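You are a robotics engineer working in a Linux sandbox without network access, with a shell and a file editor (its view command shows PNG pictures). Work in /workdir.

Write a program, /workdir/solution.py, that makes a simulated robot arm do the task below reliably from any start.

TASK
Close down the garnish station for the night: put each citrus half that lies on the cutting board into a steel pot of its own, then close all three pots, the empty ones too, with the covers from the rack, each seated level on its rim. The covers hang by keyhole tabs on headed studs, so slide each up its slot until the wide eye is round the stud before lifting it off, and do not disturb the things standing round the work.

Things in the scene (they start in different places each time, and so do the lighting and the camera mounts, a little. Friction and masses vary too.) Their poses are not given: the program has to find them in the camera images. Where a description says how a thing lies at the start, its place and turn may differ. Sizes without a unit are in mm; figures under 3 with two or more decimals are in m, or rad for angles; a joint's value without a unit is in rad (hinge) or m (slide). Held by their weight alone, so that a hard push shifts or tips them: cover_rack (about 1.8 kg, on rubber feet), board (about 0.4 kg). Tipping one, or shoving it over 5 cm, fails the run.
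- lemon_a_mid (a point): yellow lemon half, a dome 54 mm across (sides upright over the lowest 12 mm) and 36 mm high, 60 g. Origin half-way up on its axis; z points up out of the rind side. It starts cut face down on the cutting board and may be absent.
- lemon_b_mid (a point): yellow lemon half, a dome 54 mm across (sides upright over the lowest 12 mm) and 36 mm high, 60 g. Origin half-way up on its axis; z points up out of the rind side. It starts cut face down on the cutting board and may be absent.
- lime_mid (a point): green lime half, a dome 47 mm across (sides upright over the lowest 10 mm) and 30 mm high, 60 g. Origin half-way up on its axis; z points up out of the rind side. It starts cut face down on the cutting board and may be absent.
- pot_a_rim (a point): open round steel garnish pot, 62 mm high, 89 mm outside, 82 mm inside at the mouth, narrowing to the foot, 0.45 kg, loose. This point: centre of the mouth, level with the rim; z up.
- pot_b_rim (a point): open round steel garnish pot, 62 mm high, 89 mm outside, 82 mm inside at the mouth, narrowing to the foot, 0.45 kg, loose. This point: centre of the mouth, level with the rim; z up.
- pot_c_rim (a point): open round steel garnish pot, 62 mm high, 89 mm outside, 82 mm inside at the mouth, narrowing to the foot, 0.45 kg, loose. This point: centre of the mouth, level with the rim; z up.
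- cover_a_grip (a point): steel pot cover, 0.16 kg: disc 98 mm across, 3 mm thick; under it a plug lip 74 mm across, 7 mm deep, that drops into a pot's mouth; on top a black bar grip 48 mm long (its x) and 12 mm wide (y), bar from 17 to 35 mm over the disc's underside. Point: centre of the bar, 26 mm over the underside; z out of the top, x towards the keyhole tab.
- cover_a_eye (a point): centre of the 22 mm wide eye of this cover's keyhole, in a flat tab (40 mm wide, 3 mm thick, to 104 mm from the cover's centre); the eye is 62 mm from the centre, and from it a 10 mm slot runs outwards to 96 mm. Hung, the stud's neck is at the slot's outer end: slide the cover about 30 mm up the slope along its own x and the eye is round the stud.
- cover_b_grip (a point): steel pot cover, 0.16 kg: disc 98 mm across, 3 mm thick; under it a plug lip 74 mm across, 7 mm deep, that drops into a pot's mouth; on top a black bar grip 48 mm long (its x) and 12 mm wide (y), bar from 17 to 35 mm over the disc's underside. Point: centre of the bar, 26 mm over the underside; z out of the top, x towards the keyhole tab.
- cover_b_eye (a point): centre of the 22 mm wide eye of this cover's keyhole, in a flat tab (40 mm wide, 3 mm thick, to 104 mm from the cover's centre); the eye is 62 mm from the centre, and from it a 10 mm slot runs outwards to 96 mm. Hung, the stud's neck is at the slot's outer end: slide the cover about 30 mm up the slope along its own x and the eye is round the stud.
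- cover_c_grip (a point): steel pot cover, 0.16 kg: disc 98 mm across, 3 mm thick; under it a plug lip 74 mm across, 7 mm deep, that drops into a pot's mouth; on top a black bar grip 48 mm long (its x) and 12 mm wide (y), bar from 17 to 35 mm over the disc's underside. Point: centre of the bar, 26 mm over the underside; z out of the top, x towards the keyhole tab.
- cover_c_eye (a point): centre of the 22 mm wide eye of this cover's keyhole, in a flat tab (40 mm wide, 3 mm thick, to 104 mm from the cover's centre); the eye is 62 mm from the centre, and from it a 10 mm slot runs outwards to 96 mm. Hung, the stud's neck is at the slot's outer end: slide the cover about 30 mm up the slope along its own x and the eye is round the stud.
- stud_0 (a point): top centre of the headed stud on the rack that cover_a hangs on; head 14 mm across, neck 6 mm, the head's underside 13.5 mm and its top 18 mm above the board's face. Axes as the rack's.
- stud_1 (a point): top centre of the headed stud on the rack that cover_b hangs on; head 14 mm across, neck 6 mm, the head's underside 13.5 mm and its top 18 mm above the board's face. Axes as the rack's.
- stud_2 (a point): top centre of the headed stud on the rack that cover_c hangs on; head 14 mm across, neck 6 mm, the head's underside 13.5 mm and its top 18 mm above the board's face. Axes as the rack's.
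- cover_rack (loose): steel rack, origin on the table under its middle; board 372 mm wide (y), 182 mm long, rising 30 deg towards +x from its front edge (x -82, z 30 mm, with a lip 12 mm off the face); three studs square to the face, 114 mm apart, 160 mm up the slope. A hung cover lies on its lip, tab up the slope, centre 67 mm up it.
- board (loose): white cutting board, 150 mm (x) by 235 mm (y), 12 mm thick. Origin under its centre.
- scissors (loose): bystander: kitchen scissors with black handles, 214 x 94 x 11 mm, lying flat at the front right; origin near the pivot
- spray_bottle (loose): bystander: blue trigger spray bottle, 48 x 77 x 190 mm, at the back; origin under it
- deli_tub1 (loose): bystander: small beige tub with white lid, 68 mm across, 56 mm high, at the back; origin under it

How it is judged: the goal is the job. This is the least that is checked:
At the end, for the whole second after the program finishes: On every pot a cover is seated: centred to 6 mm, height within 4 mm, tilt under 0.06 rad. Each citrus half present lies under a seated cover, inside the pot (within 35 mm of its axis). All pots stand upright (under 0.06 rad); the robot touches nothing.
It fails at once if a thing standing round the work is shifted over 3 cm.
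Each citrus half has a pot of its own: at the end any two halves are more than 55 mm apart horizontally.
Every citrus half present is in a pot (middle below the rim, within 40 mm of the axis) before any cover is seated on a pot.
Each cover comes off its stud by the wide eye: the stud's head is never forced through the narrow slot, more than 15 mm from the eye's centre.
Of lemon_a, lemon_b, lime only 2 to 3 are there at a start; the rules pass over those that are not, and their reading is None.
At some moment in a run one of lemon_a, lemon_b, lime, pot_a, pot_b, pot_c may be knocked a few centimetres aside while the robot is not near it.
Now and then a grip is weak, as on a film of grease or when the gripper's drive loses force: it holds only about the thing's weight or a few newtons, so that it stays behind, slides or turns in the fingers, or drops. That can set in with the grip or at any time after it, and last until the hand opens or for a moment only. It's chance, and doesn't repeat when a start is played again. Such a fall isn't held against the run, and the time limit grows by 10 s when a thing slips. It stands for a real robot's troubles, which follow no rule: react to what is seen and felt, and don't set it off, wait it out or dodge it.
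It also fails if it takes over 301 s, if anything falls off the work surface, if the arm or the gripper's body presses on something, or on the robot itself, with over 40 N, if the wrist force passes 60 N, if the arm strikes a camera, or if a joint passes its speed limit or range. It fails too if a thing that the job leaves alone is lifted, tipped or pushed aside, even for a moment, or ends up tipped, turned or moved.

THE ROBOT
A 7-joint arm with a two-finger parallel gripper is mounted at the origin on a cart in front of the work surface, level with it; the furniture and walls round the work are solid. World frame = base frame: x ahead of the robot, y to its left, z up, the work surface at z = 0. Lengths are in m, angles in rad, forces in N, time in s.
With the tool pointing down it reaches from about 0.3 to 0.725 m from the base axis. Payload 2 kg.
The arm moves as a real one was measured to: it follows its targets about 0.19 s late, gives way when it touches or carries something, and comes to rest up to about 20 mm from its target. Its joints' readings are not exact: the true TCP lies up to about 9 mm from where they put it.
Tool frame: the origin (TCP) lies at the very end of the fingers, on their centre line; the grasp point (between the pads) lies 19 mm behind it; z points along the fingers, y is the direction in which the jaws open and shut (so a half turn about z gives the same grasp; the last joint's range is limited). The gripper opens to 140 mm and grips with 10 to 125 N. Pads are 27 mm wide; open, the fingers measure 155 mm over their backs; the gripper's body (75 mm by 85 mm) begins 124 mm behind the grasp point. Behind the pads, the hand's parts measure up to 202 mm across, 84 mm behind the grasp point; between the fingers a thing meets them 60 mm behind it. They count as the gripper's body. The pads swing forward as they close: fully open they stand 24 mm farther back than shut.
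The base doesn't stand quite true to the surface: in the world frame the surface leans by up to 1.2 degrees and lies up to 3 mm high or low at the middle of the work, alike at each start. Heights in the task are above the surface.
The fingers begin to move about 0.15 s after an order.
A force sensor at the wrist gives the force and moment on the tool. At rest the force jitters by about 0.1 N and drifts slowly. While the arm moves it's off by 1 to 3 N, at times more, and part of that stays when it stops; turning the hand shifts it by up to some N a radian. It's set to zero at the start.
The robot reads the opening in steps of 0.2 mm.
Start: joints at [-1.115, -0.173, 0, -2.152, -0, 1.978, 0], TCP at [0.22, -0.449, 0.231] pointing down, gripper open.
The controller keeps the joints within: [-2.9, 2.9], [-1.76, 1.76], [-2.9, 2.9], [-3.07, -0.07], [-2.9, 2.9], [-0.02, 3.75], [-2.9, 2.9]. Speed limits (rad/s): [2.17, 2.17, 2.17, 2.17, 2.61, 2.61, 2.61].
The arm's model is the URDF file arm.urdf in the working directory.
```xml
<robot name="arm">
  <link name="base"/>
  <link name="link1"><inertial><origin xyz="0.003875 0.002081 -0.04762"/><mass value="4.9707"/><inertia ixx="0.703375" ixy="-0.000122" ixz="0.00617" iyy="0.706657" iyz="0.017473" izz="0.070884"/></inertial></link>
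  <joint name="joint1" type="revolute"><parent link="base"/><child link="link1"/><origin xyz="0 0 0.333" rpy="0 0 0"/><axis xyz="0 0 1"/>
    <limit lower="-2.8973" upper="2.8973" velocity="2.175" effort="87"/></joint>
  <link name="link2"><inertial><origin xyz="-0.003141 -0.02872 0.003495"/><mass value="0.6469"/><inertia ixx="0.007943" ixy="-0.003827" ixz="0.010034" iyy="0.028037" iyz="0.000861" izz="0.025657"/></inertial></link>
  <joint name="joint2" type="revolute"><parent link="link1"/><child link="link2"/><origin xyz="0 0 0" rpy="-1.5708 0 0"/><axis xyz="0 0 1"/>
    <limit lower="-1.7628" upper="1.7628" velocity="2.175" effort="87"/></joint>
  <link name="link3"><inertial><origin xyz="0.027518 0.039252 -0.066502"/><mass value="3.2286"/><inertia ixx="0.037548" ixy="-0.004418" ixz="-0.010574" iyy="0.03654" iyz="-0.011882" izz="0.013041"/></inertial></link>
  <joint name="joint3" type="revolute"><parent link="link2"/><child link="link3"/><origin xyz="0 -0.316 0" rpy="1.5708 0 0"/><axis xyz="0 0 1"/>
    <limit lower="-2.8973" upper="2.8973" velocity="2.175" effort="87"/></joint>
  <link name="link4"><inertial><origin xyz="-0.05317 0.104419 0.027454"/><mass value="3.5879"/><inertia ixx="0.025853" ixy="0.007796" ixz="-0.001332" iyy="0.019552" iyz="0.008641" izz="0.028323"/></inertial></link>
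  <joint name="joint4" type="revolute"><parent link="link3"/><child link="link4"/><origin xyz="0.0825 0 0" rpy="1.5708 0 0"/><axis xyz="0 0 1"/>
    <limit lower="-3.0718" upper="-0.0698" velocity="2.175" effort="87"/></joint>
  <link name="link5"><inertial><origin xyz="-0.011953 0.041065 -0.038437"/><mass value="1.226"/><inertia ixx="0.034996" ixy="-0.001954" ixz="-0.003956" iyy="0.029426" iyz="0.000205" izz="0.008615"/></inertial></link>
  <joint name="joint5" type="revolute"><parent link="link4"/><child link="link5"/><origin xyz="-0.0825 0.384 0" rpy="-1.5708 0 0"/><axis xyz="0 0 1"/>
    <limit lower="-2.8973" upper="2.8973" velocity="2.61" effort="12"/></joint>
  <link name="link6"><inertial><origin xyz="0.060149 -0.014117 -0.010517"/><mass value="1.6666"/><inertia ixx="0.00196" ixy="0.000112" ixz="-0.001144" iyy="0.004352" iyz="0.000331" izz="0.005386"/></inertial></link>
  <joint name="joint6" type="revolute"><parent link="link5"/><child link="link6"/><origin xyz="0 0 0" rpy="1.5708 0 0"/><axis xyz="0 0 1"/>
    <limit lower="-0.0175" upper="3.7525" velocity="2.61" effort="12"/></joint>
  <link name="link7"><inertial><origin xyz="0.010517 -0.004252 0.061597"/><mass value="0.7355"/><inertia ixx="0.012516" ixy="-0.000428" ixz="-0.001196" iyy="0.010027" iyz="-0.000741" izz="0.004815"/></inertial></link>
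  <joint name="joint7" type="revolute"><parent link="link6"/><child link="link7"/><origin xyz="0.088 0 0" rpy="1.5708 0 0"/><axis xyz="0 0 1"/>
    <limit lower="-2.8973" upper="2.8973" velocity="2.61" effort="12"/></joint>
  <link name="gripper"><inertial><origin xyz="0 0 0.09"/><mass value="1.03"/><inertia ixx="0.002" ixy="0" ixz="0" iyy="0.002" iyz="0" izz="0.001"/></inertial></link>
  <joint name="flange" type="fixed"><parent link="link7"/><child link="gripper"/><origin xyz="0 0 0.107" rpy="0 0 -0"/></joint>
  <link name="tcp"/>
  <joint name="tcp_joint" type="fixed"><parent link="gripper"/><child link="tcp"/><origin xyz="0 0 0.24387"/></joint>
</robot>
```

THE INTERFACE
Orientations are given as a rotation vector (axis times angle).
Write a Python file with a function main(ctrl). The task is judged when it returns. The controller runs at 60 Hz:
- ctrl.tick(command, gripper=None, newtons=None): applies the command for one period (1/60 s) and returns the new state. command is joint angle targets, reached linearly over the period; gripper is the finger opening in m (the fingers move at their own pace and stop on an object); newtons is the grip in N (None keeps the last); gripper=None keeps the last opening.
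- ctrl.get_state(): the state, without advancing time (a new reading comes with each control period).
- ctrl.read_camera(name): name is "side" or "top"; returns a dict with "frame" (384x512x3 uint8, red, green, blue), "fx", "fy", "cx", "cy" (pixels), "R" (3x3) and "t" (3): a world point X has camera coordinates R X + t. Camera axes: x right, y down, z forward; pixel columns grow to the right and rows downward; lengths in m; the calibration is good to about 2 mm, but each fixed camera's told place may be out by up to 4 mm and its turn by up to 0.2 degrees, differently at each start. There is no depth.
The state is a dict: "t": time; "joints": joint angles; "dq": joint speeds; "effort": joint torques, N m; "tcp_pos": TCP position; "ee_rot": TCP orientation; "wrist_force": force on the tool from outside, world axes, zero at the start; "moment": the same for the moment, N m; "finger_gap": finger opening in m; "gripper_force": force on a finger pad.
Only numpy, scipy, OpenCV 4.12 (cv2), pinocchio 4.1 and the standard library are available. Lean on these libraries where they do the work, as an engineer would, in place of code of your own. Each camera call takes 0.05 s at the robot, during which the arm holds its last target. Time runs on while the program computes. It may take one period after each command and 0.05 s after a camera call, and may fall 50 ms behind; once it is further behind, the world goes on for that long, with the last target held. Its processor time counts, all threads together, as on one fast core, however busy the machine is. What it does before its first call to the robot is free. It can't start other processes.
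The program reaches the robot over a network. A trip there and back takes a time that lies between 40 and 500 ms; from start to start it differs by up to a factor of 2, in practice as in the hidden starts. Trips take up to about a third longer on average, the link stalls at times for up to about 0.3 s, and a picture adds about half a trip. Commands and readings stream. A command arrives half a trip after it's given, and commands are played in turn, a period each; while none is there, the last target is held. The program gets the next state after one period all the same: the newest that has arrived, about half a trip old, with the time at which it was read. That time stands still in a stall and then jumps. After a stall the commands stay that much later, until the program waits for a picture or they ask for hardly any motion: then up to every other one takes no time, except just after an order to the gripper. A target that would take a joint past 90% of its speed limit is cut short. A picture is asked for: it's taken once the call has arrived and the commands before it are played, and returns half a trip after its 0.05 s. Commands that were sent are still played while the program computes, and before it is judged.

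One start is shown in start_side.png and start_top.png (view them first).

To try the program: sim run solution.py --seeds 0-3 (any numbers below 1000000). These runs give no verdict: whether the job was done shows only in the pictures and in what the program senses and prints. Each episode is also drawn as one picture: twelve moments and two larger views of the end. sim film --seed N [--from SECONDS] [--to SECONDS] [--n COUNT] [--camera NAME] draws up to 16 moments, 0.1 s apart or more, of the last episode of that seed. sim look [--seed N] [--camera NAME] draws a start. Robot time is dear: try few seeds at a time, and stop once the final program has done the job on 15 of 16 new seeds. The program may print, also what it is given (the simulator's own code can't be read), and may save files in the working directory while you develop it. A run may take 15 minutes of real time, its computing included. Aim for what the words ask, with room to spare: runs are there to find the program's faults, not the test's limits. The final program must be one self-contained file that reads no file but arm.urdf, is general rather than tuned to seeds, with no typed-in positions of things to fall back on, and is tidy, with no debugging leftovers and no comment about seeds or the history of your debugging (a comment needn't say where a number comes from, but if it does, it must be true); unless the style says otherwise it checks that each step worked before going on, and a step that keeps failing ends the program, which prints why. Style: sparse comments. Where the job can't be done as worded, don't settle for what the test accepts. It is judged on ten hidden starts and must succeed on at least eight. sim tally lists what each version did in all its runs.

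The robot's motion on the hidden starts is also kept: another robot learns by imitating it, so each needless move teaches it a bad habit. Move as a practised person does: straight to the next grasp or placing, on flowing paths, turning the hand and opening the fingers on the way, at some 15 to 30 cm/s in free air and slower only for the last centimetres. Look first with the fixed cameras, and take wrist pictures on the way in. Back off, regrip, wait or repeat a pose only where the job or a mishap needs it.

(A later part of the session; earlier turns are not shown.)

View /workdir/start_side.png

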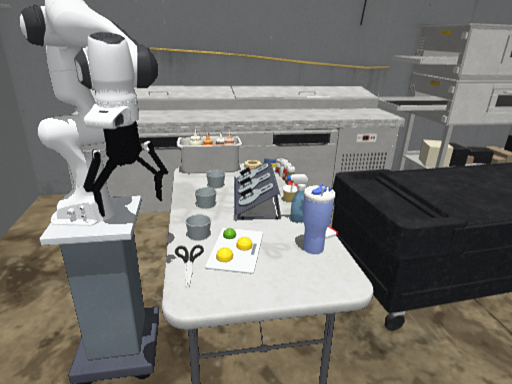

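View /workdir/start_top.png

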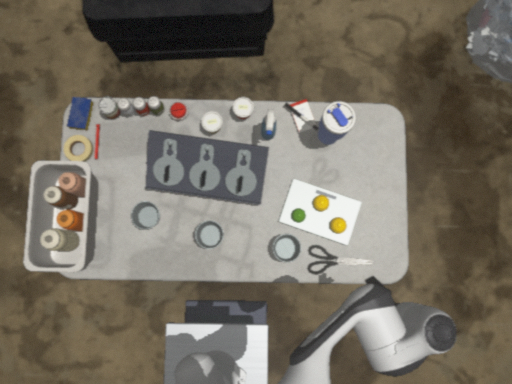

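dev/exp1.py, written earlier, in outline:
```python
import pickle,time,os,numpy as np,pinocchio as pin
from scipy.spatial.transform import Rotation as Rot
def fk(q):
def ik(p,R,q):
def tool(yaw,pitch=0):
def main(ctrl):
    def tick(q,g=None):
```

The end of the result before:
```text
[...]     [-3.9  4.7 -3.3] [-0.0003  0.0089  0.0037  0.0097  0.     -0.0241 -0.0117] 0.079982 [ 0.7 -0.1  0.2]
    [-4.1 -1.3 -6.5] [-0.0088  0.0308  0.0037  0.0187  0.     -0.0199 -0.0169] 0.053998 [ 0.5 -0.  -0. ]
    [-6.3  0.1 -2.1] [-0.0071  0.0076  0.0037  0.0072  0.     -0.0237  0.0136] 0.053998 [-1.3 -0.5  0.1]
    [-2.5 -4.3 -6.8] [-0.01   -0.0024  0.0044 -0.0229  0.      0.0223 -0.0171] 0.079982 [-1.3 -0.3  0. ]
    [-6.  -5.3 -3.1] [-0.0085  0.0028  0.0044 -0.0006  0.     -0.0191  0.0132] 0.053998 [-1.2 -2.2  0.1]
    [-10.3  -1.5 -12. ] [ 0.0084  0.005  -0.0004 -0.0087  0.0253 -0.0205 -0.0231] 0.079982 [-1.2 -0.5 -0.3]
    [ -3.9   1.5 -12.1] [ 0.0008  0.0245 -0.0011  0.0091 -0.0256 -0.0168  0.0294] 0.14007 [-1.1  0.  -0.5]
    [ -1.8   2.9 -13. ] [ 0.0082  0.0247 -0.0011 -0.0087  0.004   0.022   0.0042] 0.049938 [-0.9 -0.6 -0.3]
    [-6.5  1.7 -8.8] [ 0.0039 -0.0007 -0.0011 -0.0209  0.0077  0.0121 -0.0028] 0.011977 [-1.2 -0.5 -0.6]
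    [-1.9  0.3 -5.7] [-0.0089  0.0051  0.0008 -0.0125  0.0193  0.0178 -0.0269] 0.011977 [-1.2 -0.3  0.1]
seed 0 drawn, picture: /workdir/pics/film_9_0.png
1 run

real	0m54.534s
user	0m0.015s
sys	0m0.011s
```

```bash
cd /workdir; cat > dev/m2.py <<'E'
import pickle,glob,cv2,numpy as np,sys
d=pickle.load(open(sorted(glob.glob('dev/data/exp1_*.pkl'))[-1],'rb'))
def pr(c,X):
    x=c['R']@X+c['t'];return np.array([c['fx']*x[0]/x[2]+c['cx'],c['fy']*x[1]/x[2]+c['cy']])
for k,name in ((2,'t'),(3,'s')):
    T=[]
    for p in d['pics']:
        c=p[k];u=pr(c,p[1]['tcp_pos']);u0=pr(c,p[1]['tcp_pos']+[0,0,.07])
        s=3.3
        A=np.array([[s,0,200-s*u0[0]],[0,s,200-s*u0[1]]])
        im=cv2.warpAffine(c['frame'][...,::-1].copy(),A,(400,400),flags=cv2.INTER_CUBIC)
        cv2.circle(im,tuple(np.round(A@np.r_[u,1]).astype(int)),2,(0,0,255),-1)
        T.append(im)
    T+=[T[0]*0]*2
    cv2.imwrite(f'/tmp/{name}.png',np.vstack([np.hstack(T[i:i+5]) for i in range(0,20,5)]))
E
python3 dev/m2.py
```

View /tmp/t.png

View /tmp/s.png

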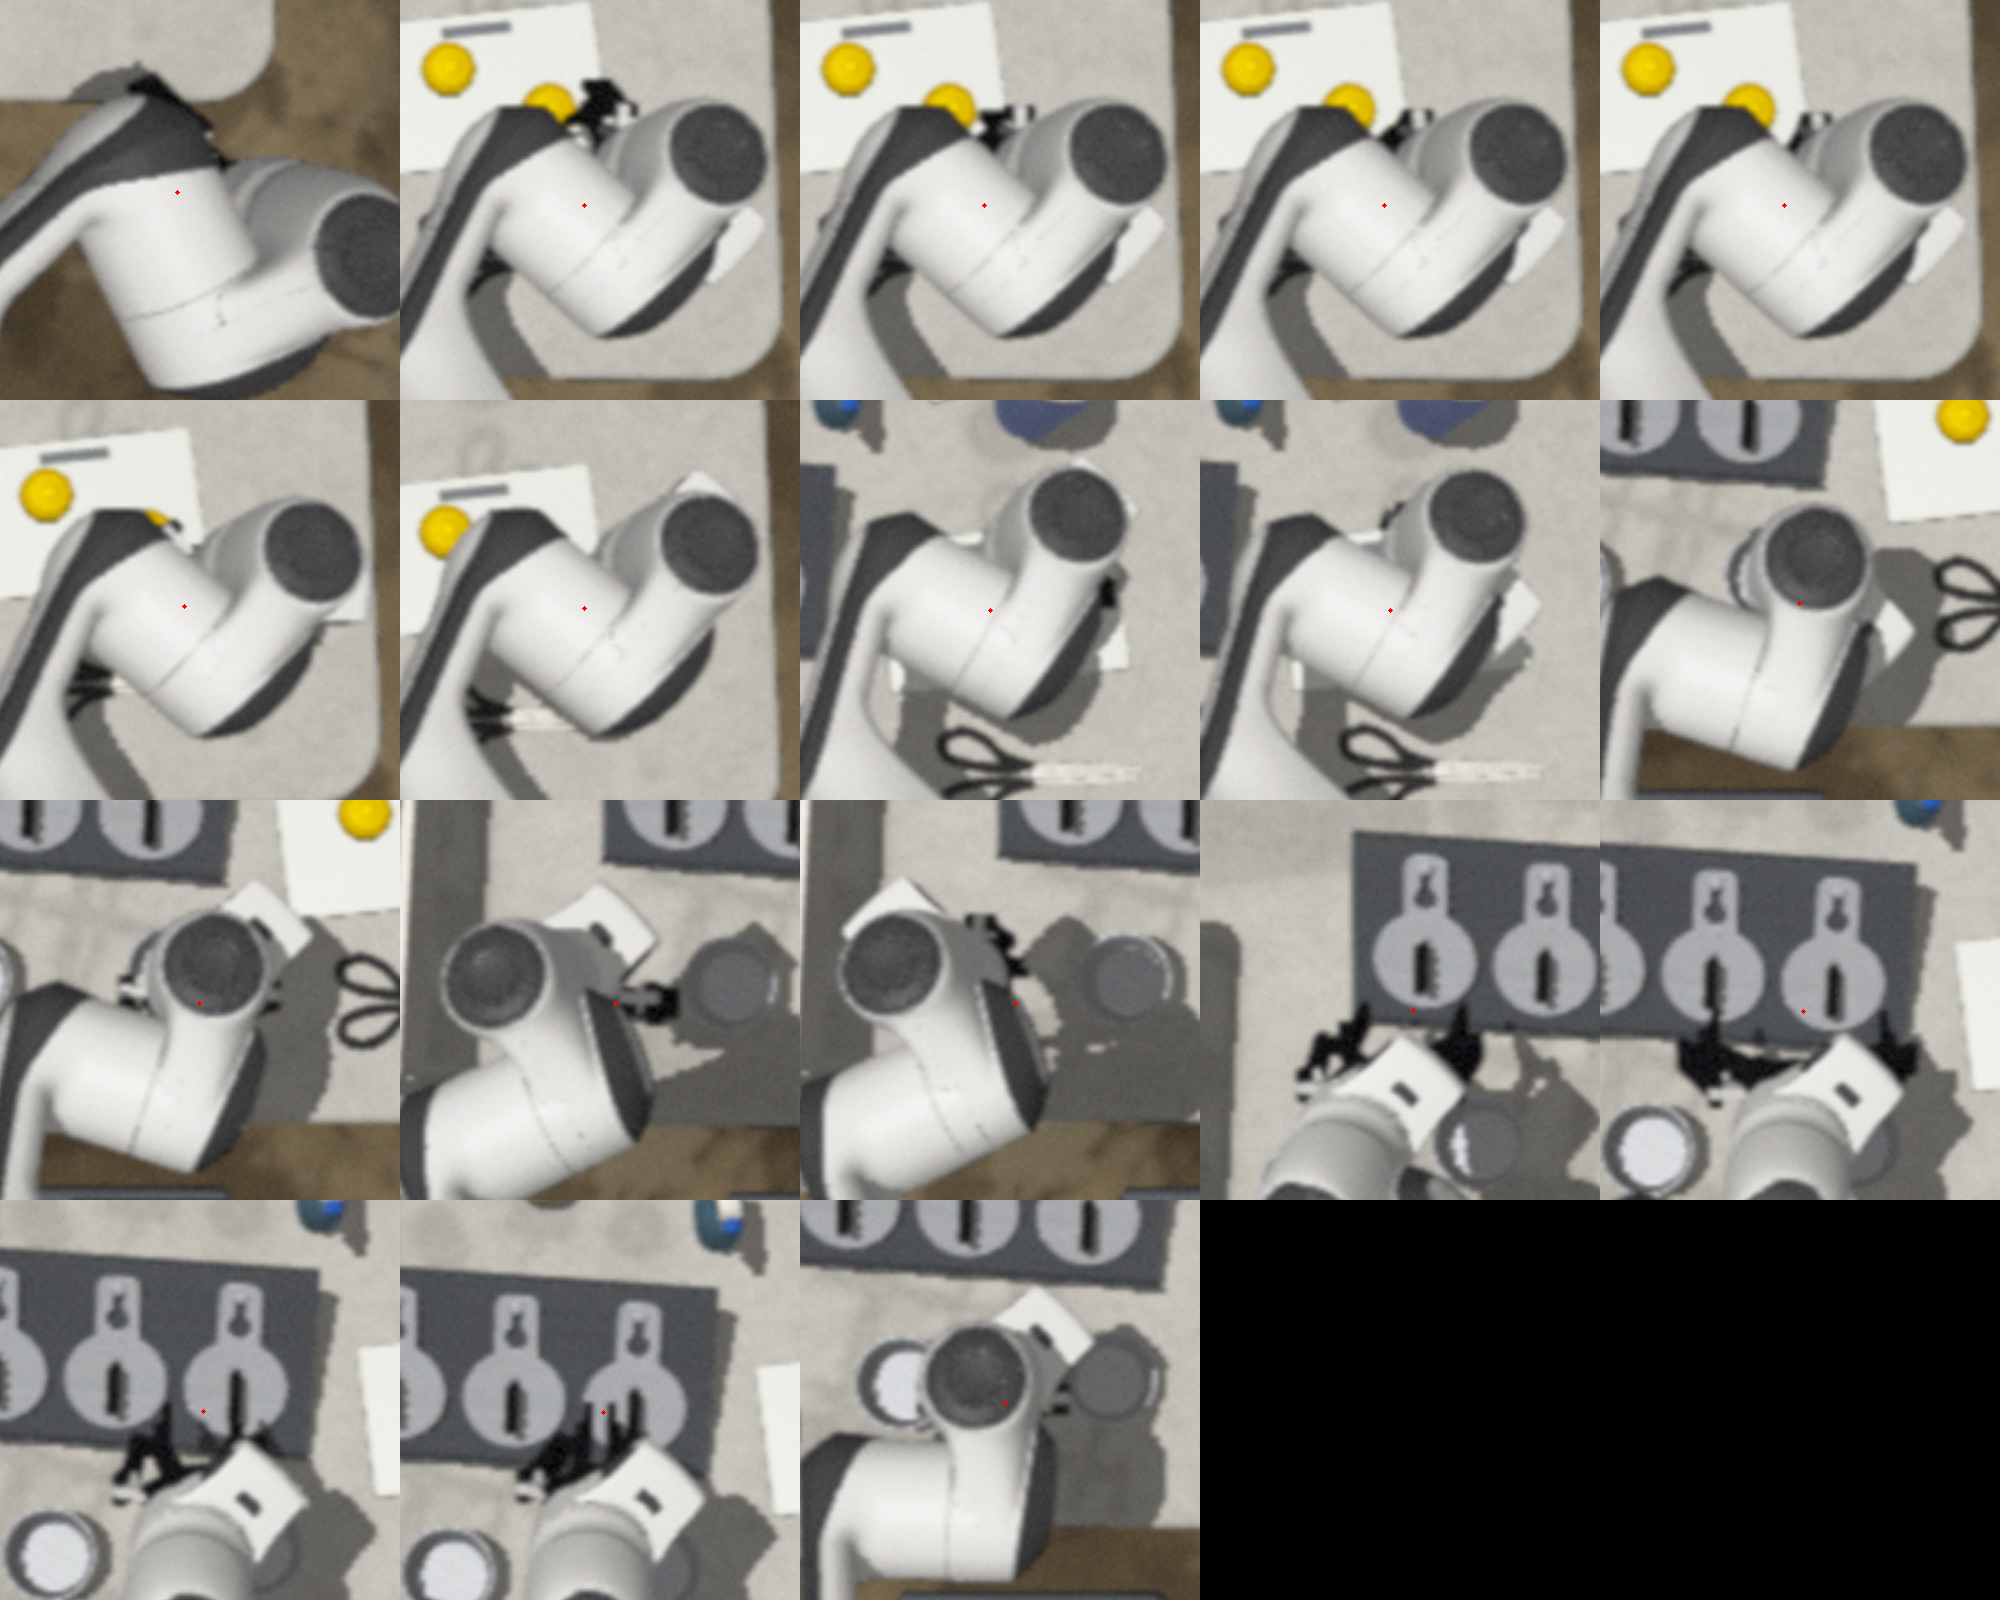

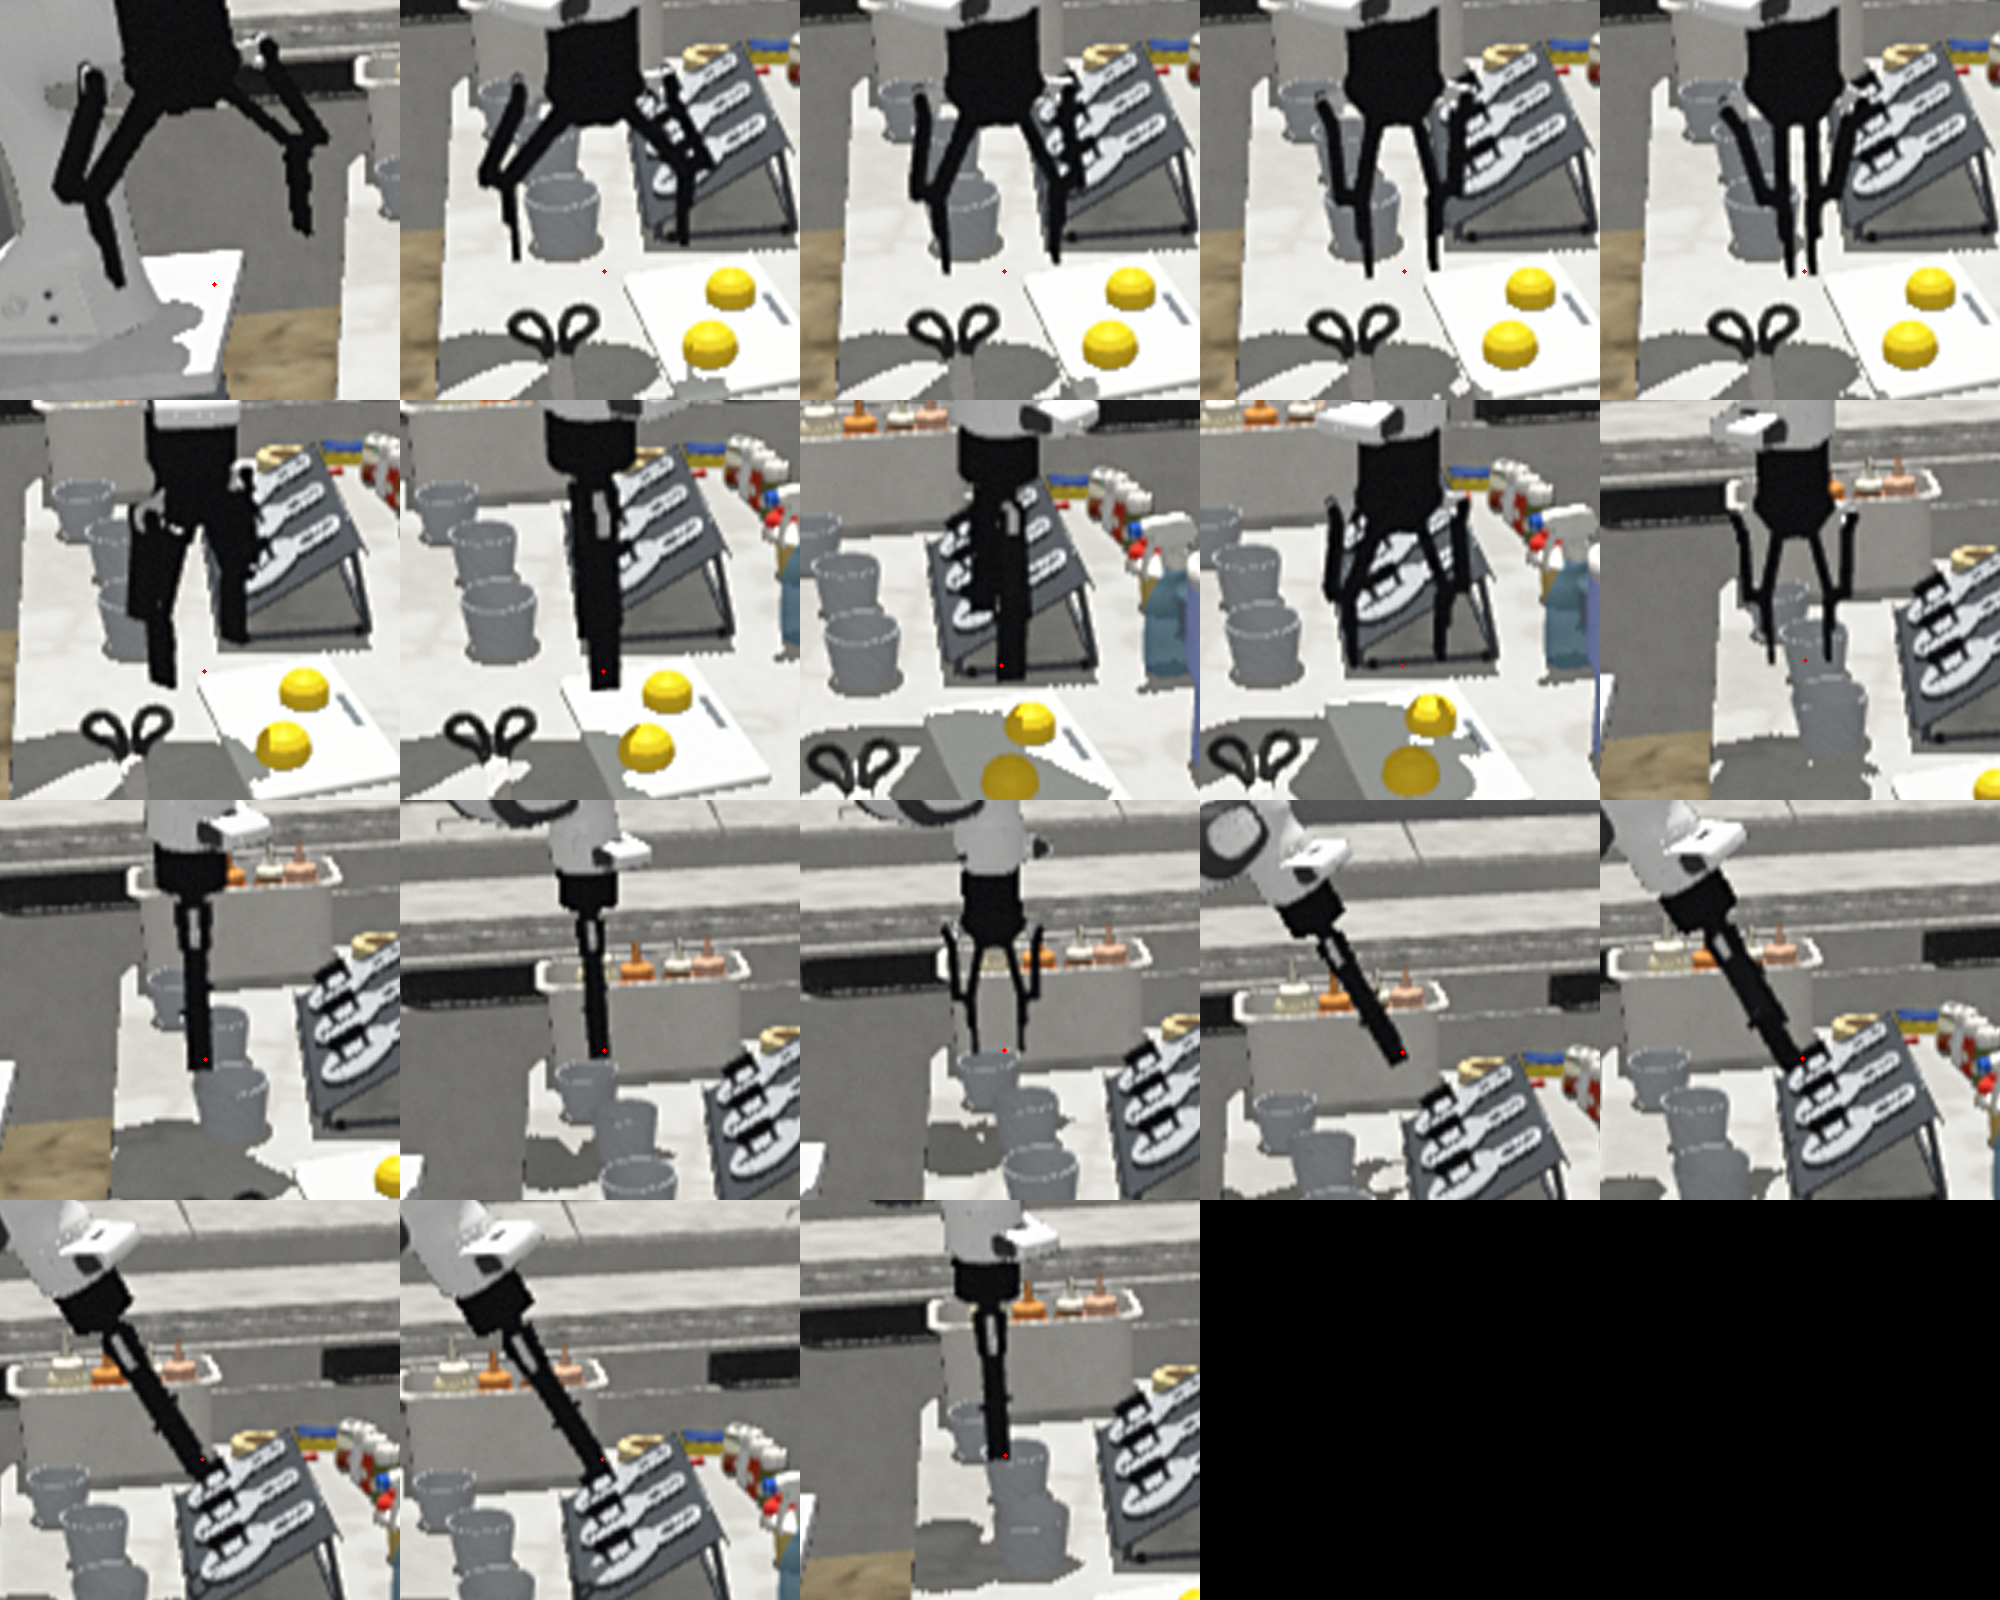

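```bash
cd /workdir; cat > dev/plot.py <<'E'
import cv2,numpy as np
COL=[(200,0,0),(0,140,0),(0,0,220),(0,160,200),(180,0,180),(150,150,0),(0,0,0),(120,120,120)]
def plot(panels,fn='/tmp/p.png',W=1600,H=220):
    out=[]
    for title,x,Y in panels:
        Y=np.asarray(Y,float).reshape(len(x),-1);x=np.asarray(x,float);im=np.full((H,W,3),255,np.uint8)
        lo,hi=np.nanmin(Y),np.nanmax(Y);hi=hi+1e-9
        X=(70+(x-x.min())/(np.ptp(x)+1e-9)*(W-80))
        def nice(r,n):
            s=10**np.floor(np.log10(r/n));return s*[m for m in (1,2,5,10) if m*s>=r/n][0]
        s=nice(hi-lo,7)
        for v in np.arange(np.ceil(lo/s)*s,hi,s):
            y=int(H-15-(v-lo)/(hi-lo)*(H-30));cv2.line(im,(70,y),(W,y),(225,)*3);cv2.putText(im,'%.4g'%round(v,9),(2,y+4),0,.4,(0,0,0))
        s=nice(np.ptp(x),30)
        for v in np.arange(np.ceil(x.min()/s)*s,x.max(),s):
            u=int(70+(v-x.min())/np.ptp(x)*(W-80));cv2.line(im,(u,0),(u,H),(225,)*3);cv2.putText(im,'%.4g'%v,(u,H-2),0,.4,(0,0,0))
        for k in range(Y.shape[1]):
            y=H-15-(Y[:,k]-lo)/(hi-lo)*(H-30);cv2.polylines(im,[np.nan_to_num(np.c_[X,y]).astype(np.int32)],False,COL[k%8],1,cv2.LINE_AA)
        cv2.putText(im,title,(80,12),0,.5,(0,0,0));out.append(im)
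    cv2.imwrite(fn,np.vstack(out))
E
cat > dev/id.py <<'E'
import pickle,glob,numpy as np,sys
sys.path.insert(0,'dev')
from plot import plot
from exp1 import *
d=pickle.load(open(sorted(glob.glob('dev/data/exp1_*.pkl'))[-1],'rb'))
L=d['log'];qc=np.array([l[0] for l in L]);t=np.array([l[2]['t'] for l in L]);q=np.array([l[2]['joints'] for l in L]);dq=np.array([l[2]['dq'] for l in L]);tau=np.array([l[2]['effort'] for l in L])
g=np.array([pin.computeGeneralizedGravity(M,D,x).copy() for x in q])
i=np.arange(len(t))
print(np.round(np.diff(t)[:60]*60,2))
n=slice(600,1900)
plot([('t-i/60',i,t-i/60)]+[(f'j{j+1} err, tau-g /30',i[n],np.c_[qc[n,j]-q[n,j],(tau-g)[n,j]/30,dq[n,j]*.1]) for j in range(7)])
np.set_printoptions(precision=3,suppress=True,linewidth=150)
for p in d['pics'][1:]:
    k=p[0]-1;print((qc-q)[k]*100,(tau-g)[k])
E
python3 dev/id.py
```

View /tmp/p.png

```text
[1. 1. 1. 1. 1. 1. 1. 1. 1. 1. 1. 1. 1. 1. 1. 1. 1. 1. 1. 1. 1. 1. 1. 1.
 1. 1. 1. 1. 1. 1. 1. 1. 1. 1. 1. 1. 1. 1. 1. 1. 1. 1. 1. 1. 1. 1. 1. 1.
 1. 1. 1. 1. 1. 1. 1. 1. 1. 1. 1. 1.]
[ 0.56   0.389 -0.488  1.704 -0.001  0.687  1.418] [-0.137 -1.187 -0.541  2.311  0.119  0.886  0.355]
[ 0.559  0.389 -0.487  1.694 -0.001  0.687  1.416] [-0.13  -1.162 -0.557  2.295  0.103  0.879  0.362]
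[ 0.56   0.388 -0.488  1.692 -0.001  0.687  1.416] [-0.133 -1.158 -0.549  2.292  0.103  0.866  0.372]
[ 0.559  0.389 -0.487  1.692 -0.001  0.687  1.415] [-0.133 -1.173 -0.552  2.286  0.104  0.872  0.365]
[ 0.554  0.575 -0.488  2.407 -0.001 -1.183 -1.514] [ 0.303 -1.088 -0.113  2.331 -0.132  0.208 -0.364]
[ 0.51   0.64  -0.488  2.83  -0.001 -2.371 -1.532] [ 0.228 -1.117 -0.153  2.311 -0.142 -0.22  -0.376]
[ 0.026 -1.365 -0.367 -1.3   -0.001  2.263  1.138] [-1.06  -1.64  -1.137  0.706  0.074  1.013  0.374]
[ 0.026 -0.894 -0.366 -0.965 -0.001  2.414  1.168] [-1.068 -1.169 -1.143  0.658  0.083  1.037  0.369]
[ 0.878 -3.08  -0.366 -1.867 -0.001  1.987  1.685] [ 0.354 -2.262 -0.245  0.581  0.138  0.99   0.37 ]
[ 0.714 -0.764 -0.366 -0.723 -0.001  2.366 -1.361] [ 0.595 -0.664  0.054  0.521 -0.15   1.003 -0.376]
[ 0.996  0.244 -0.441  2.294 -0.001 -2.233  1.713] [ 0.488 -0.903 -0.169  2.13   0.145 -0.205  0.364]
[ 0.853 -0.284 -0.442  0.059 -0.001  1.914 -1.322] [ 0.738 -0.838  0.129  1.022 -0.156  0.986 -0.371]
[-0.841 -0.495  0.044  0.865 -2.532  2.051  2.312] [-0.816 -1.75  -0.526  2.319 -0.766  1.253  0.374]
[-0.081 -2.448  0.108 -0.91   2.565  1.68  -2.94 ] [-0.434 -2.287 -0.396  1.203  0.877  1.116 -0.373]
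[-0.824 -2.467  0.108  0.873 -0.396 -2.204 -0.423] [-0.844 -2.492 -0.484  2.283 -0.189  0.085 -0.093]
[-0.393  0.07   0.107  2.088 -0.768 -1.208  0.278] [-0.374 -0.957 -0.208  2.411 -0.35   0.172 -0.015]
[ 0.89  -0.51  -0.081  1.245 -1.934 -1.78   2.687] [ 0.596 -0.794  0.184  1.405 -0.744 -0.219  0.362]
```

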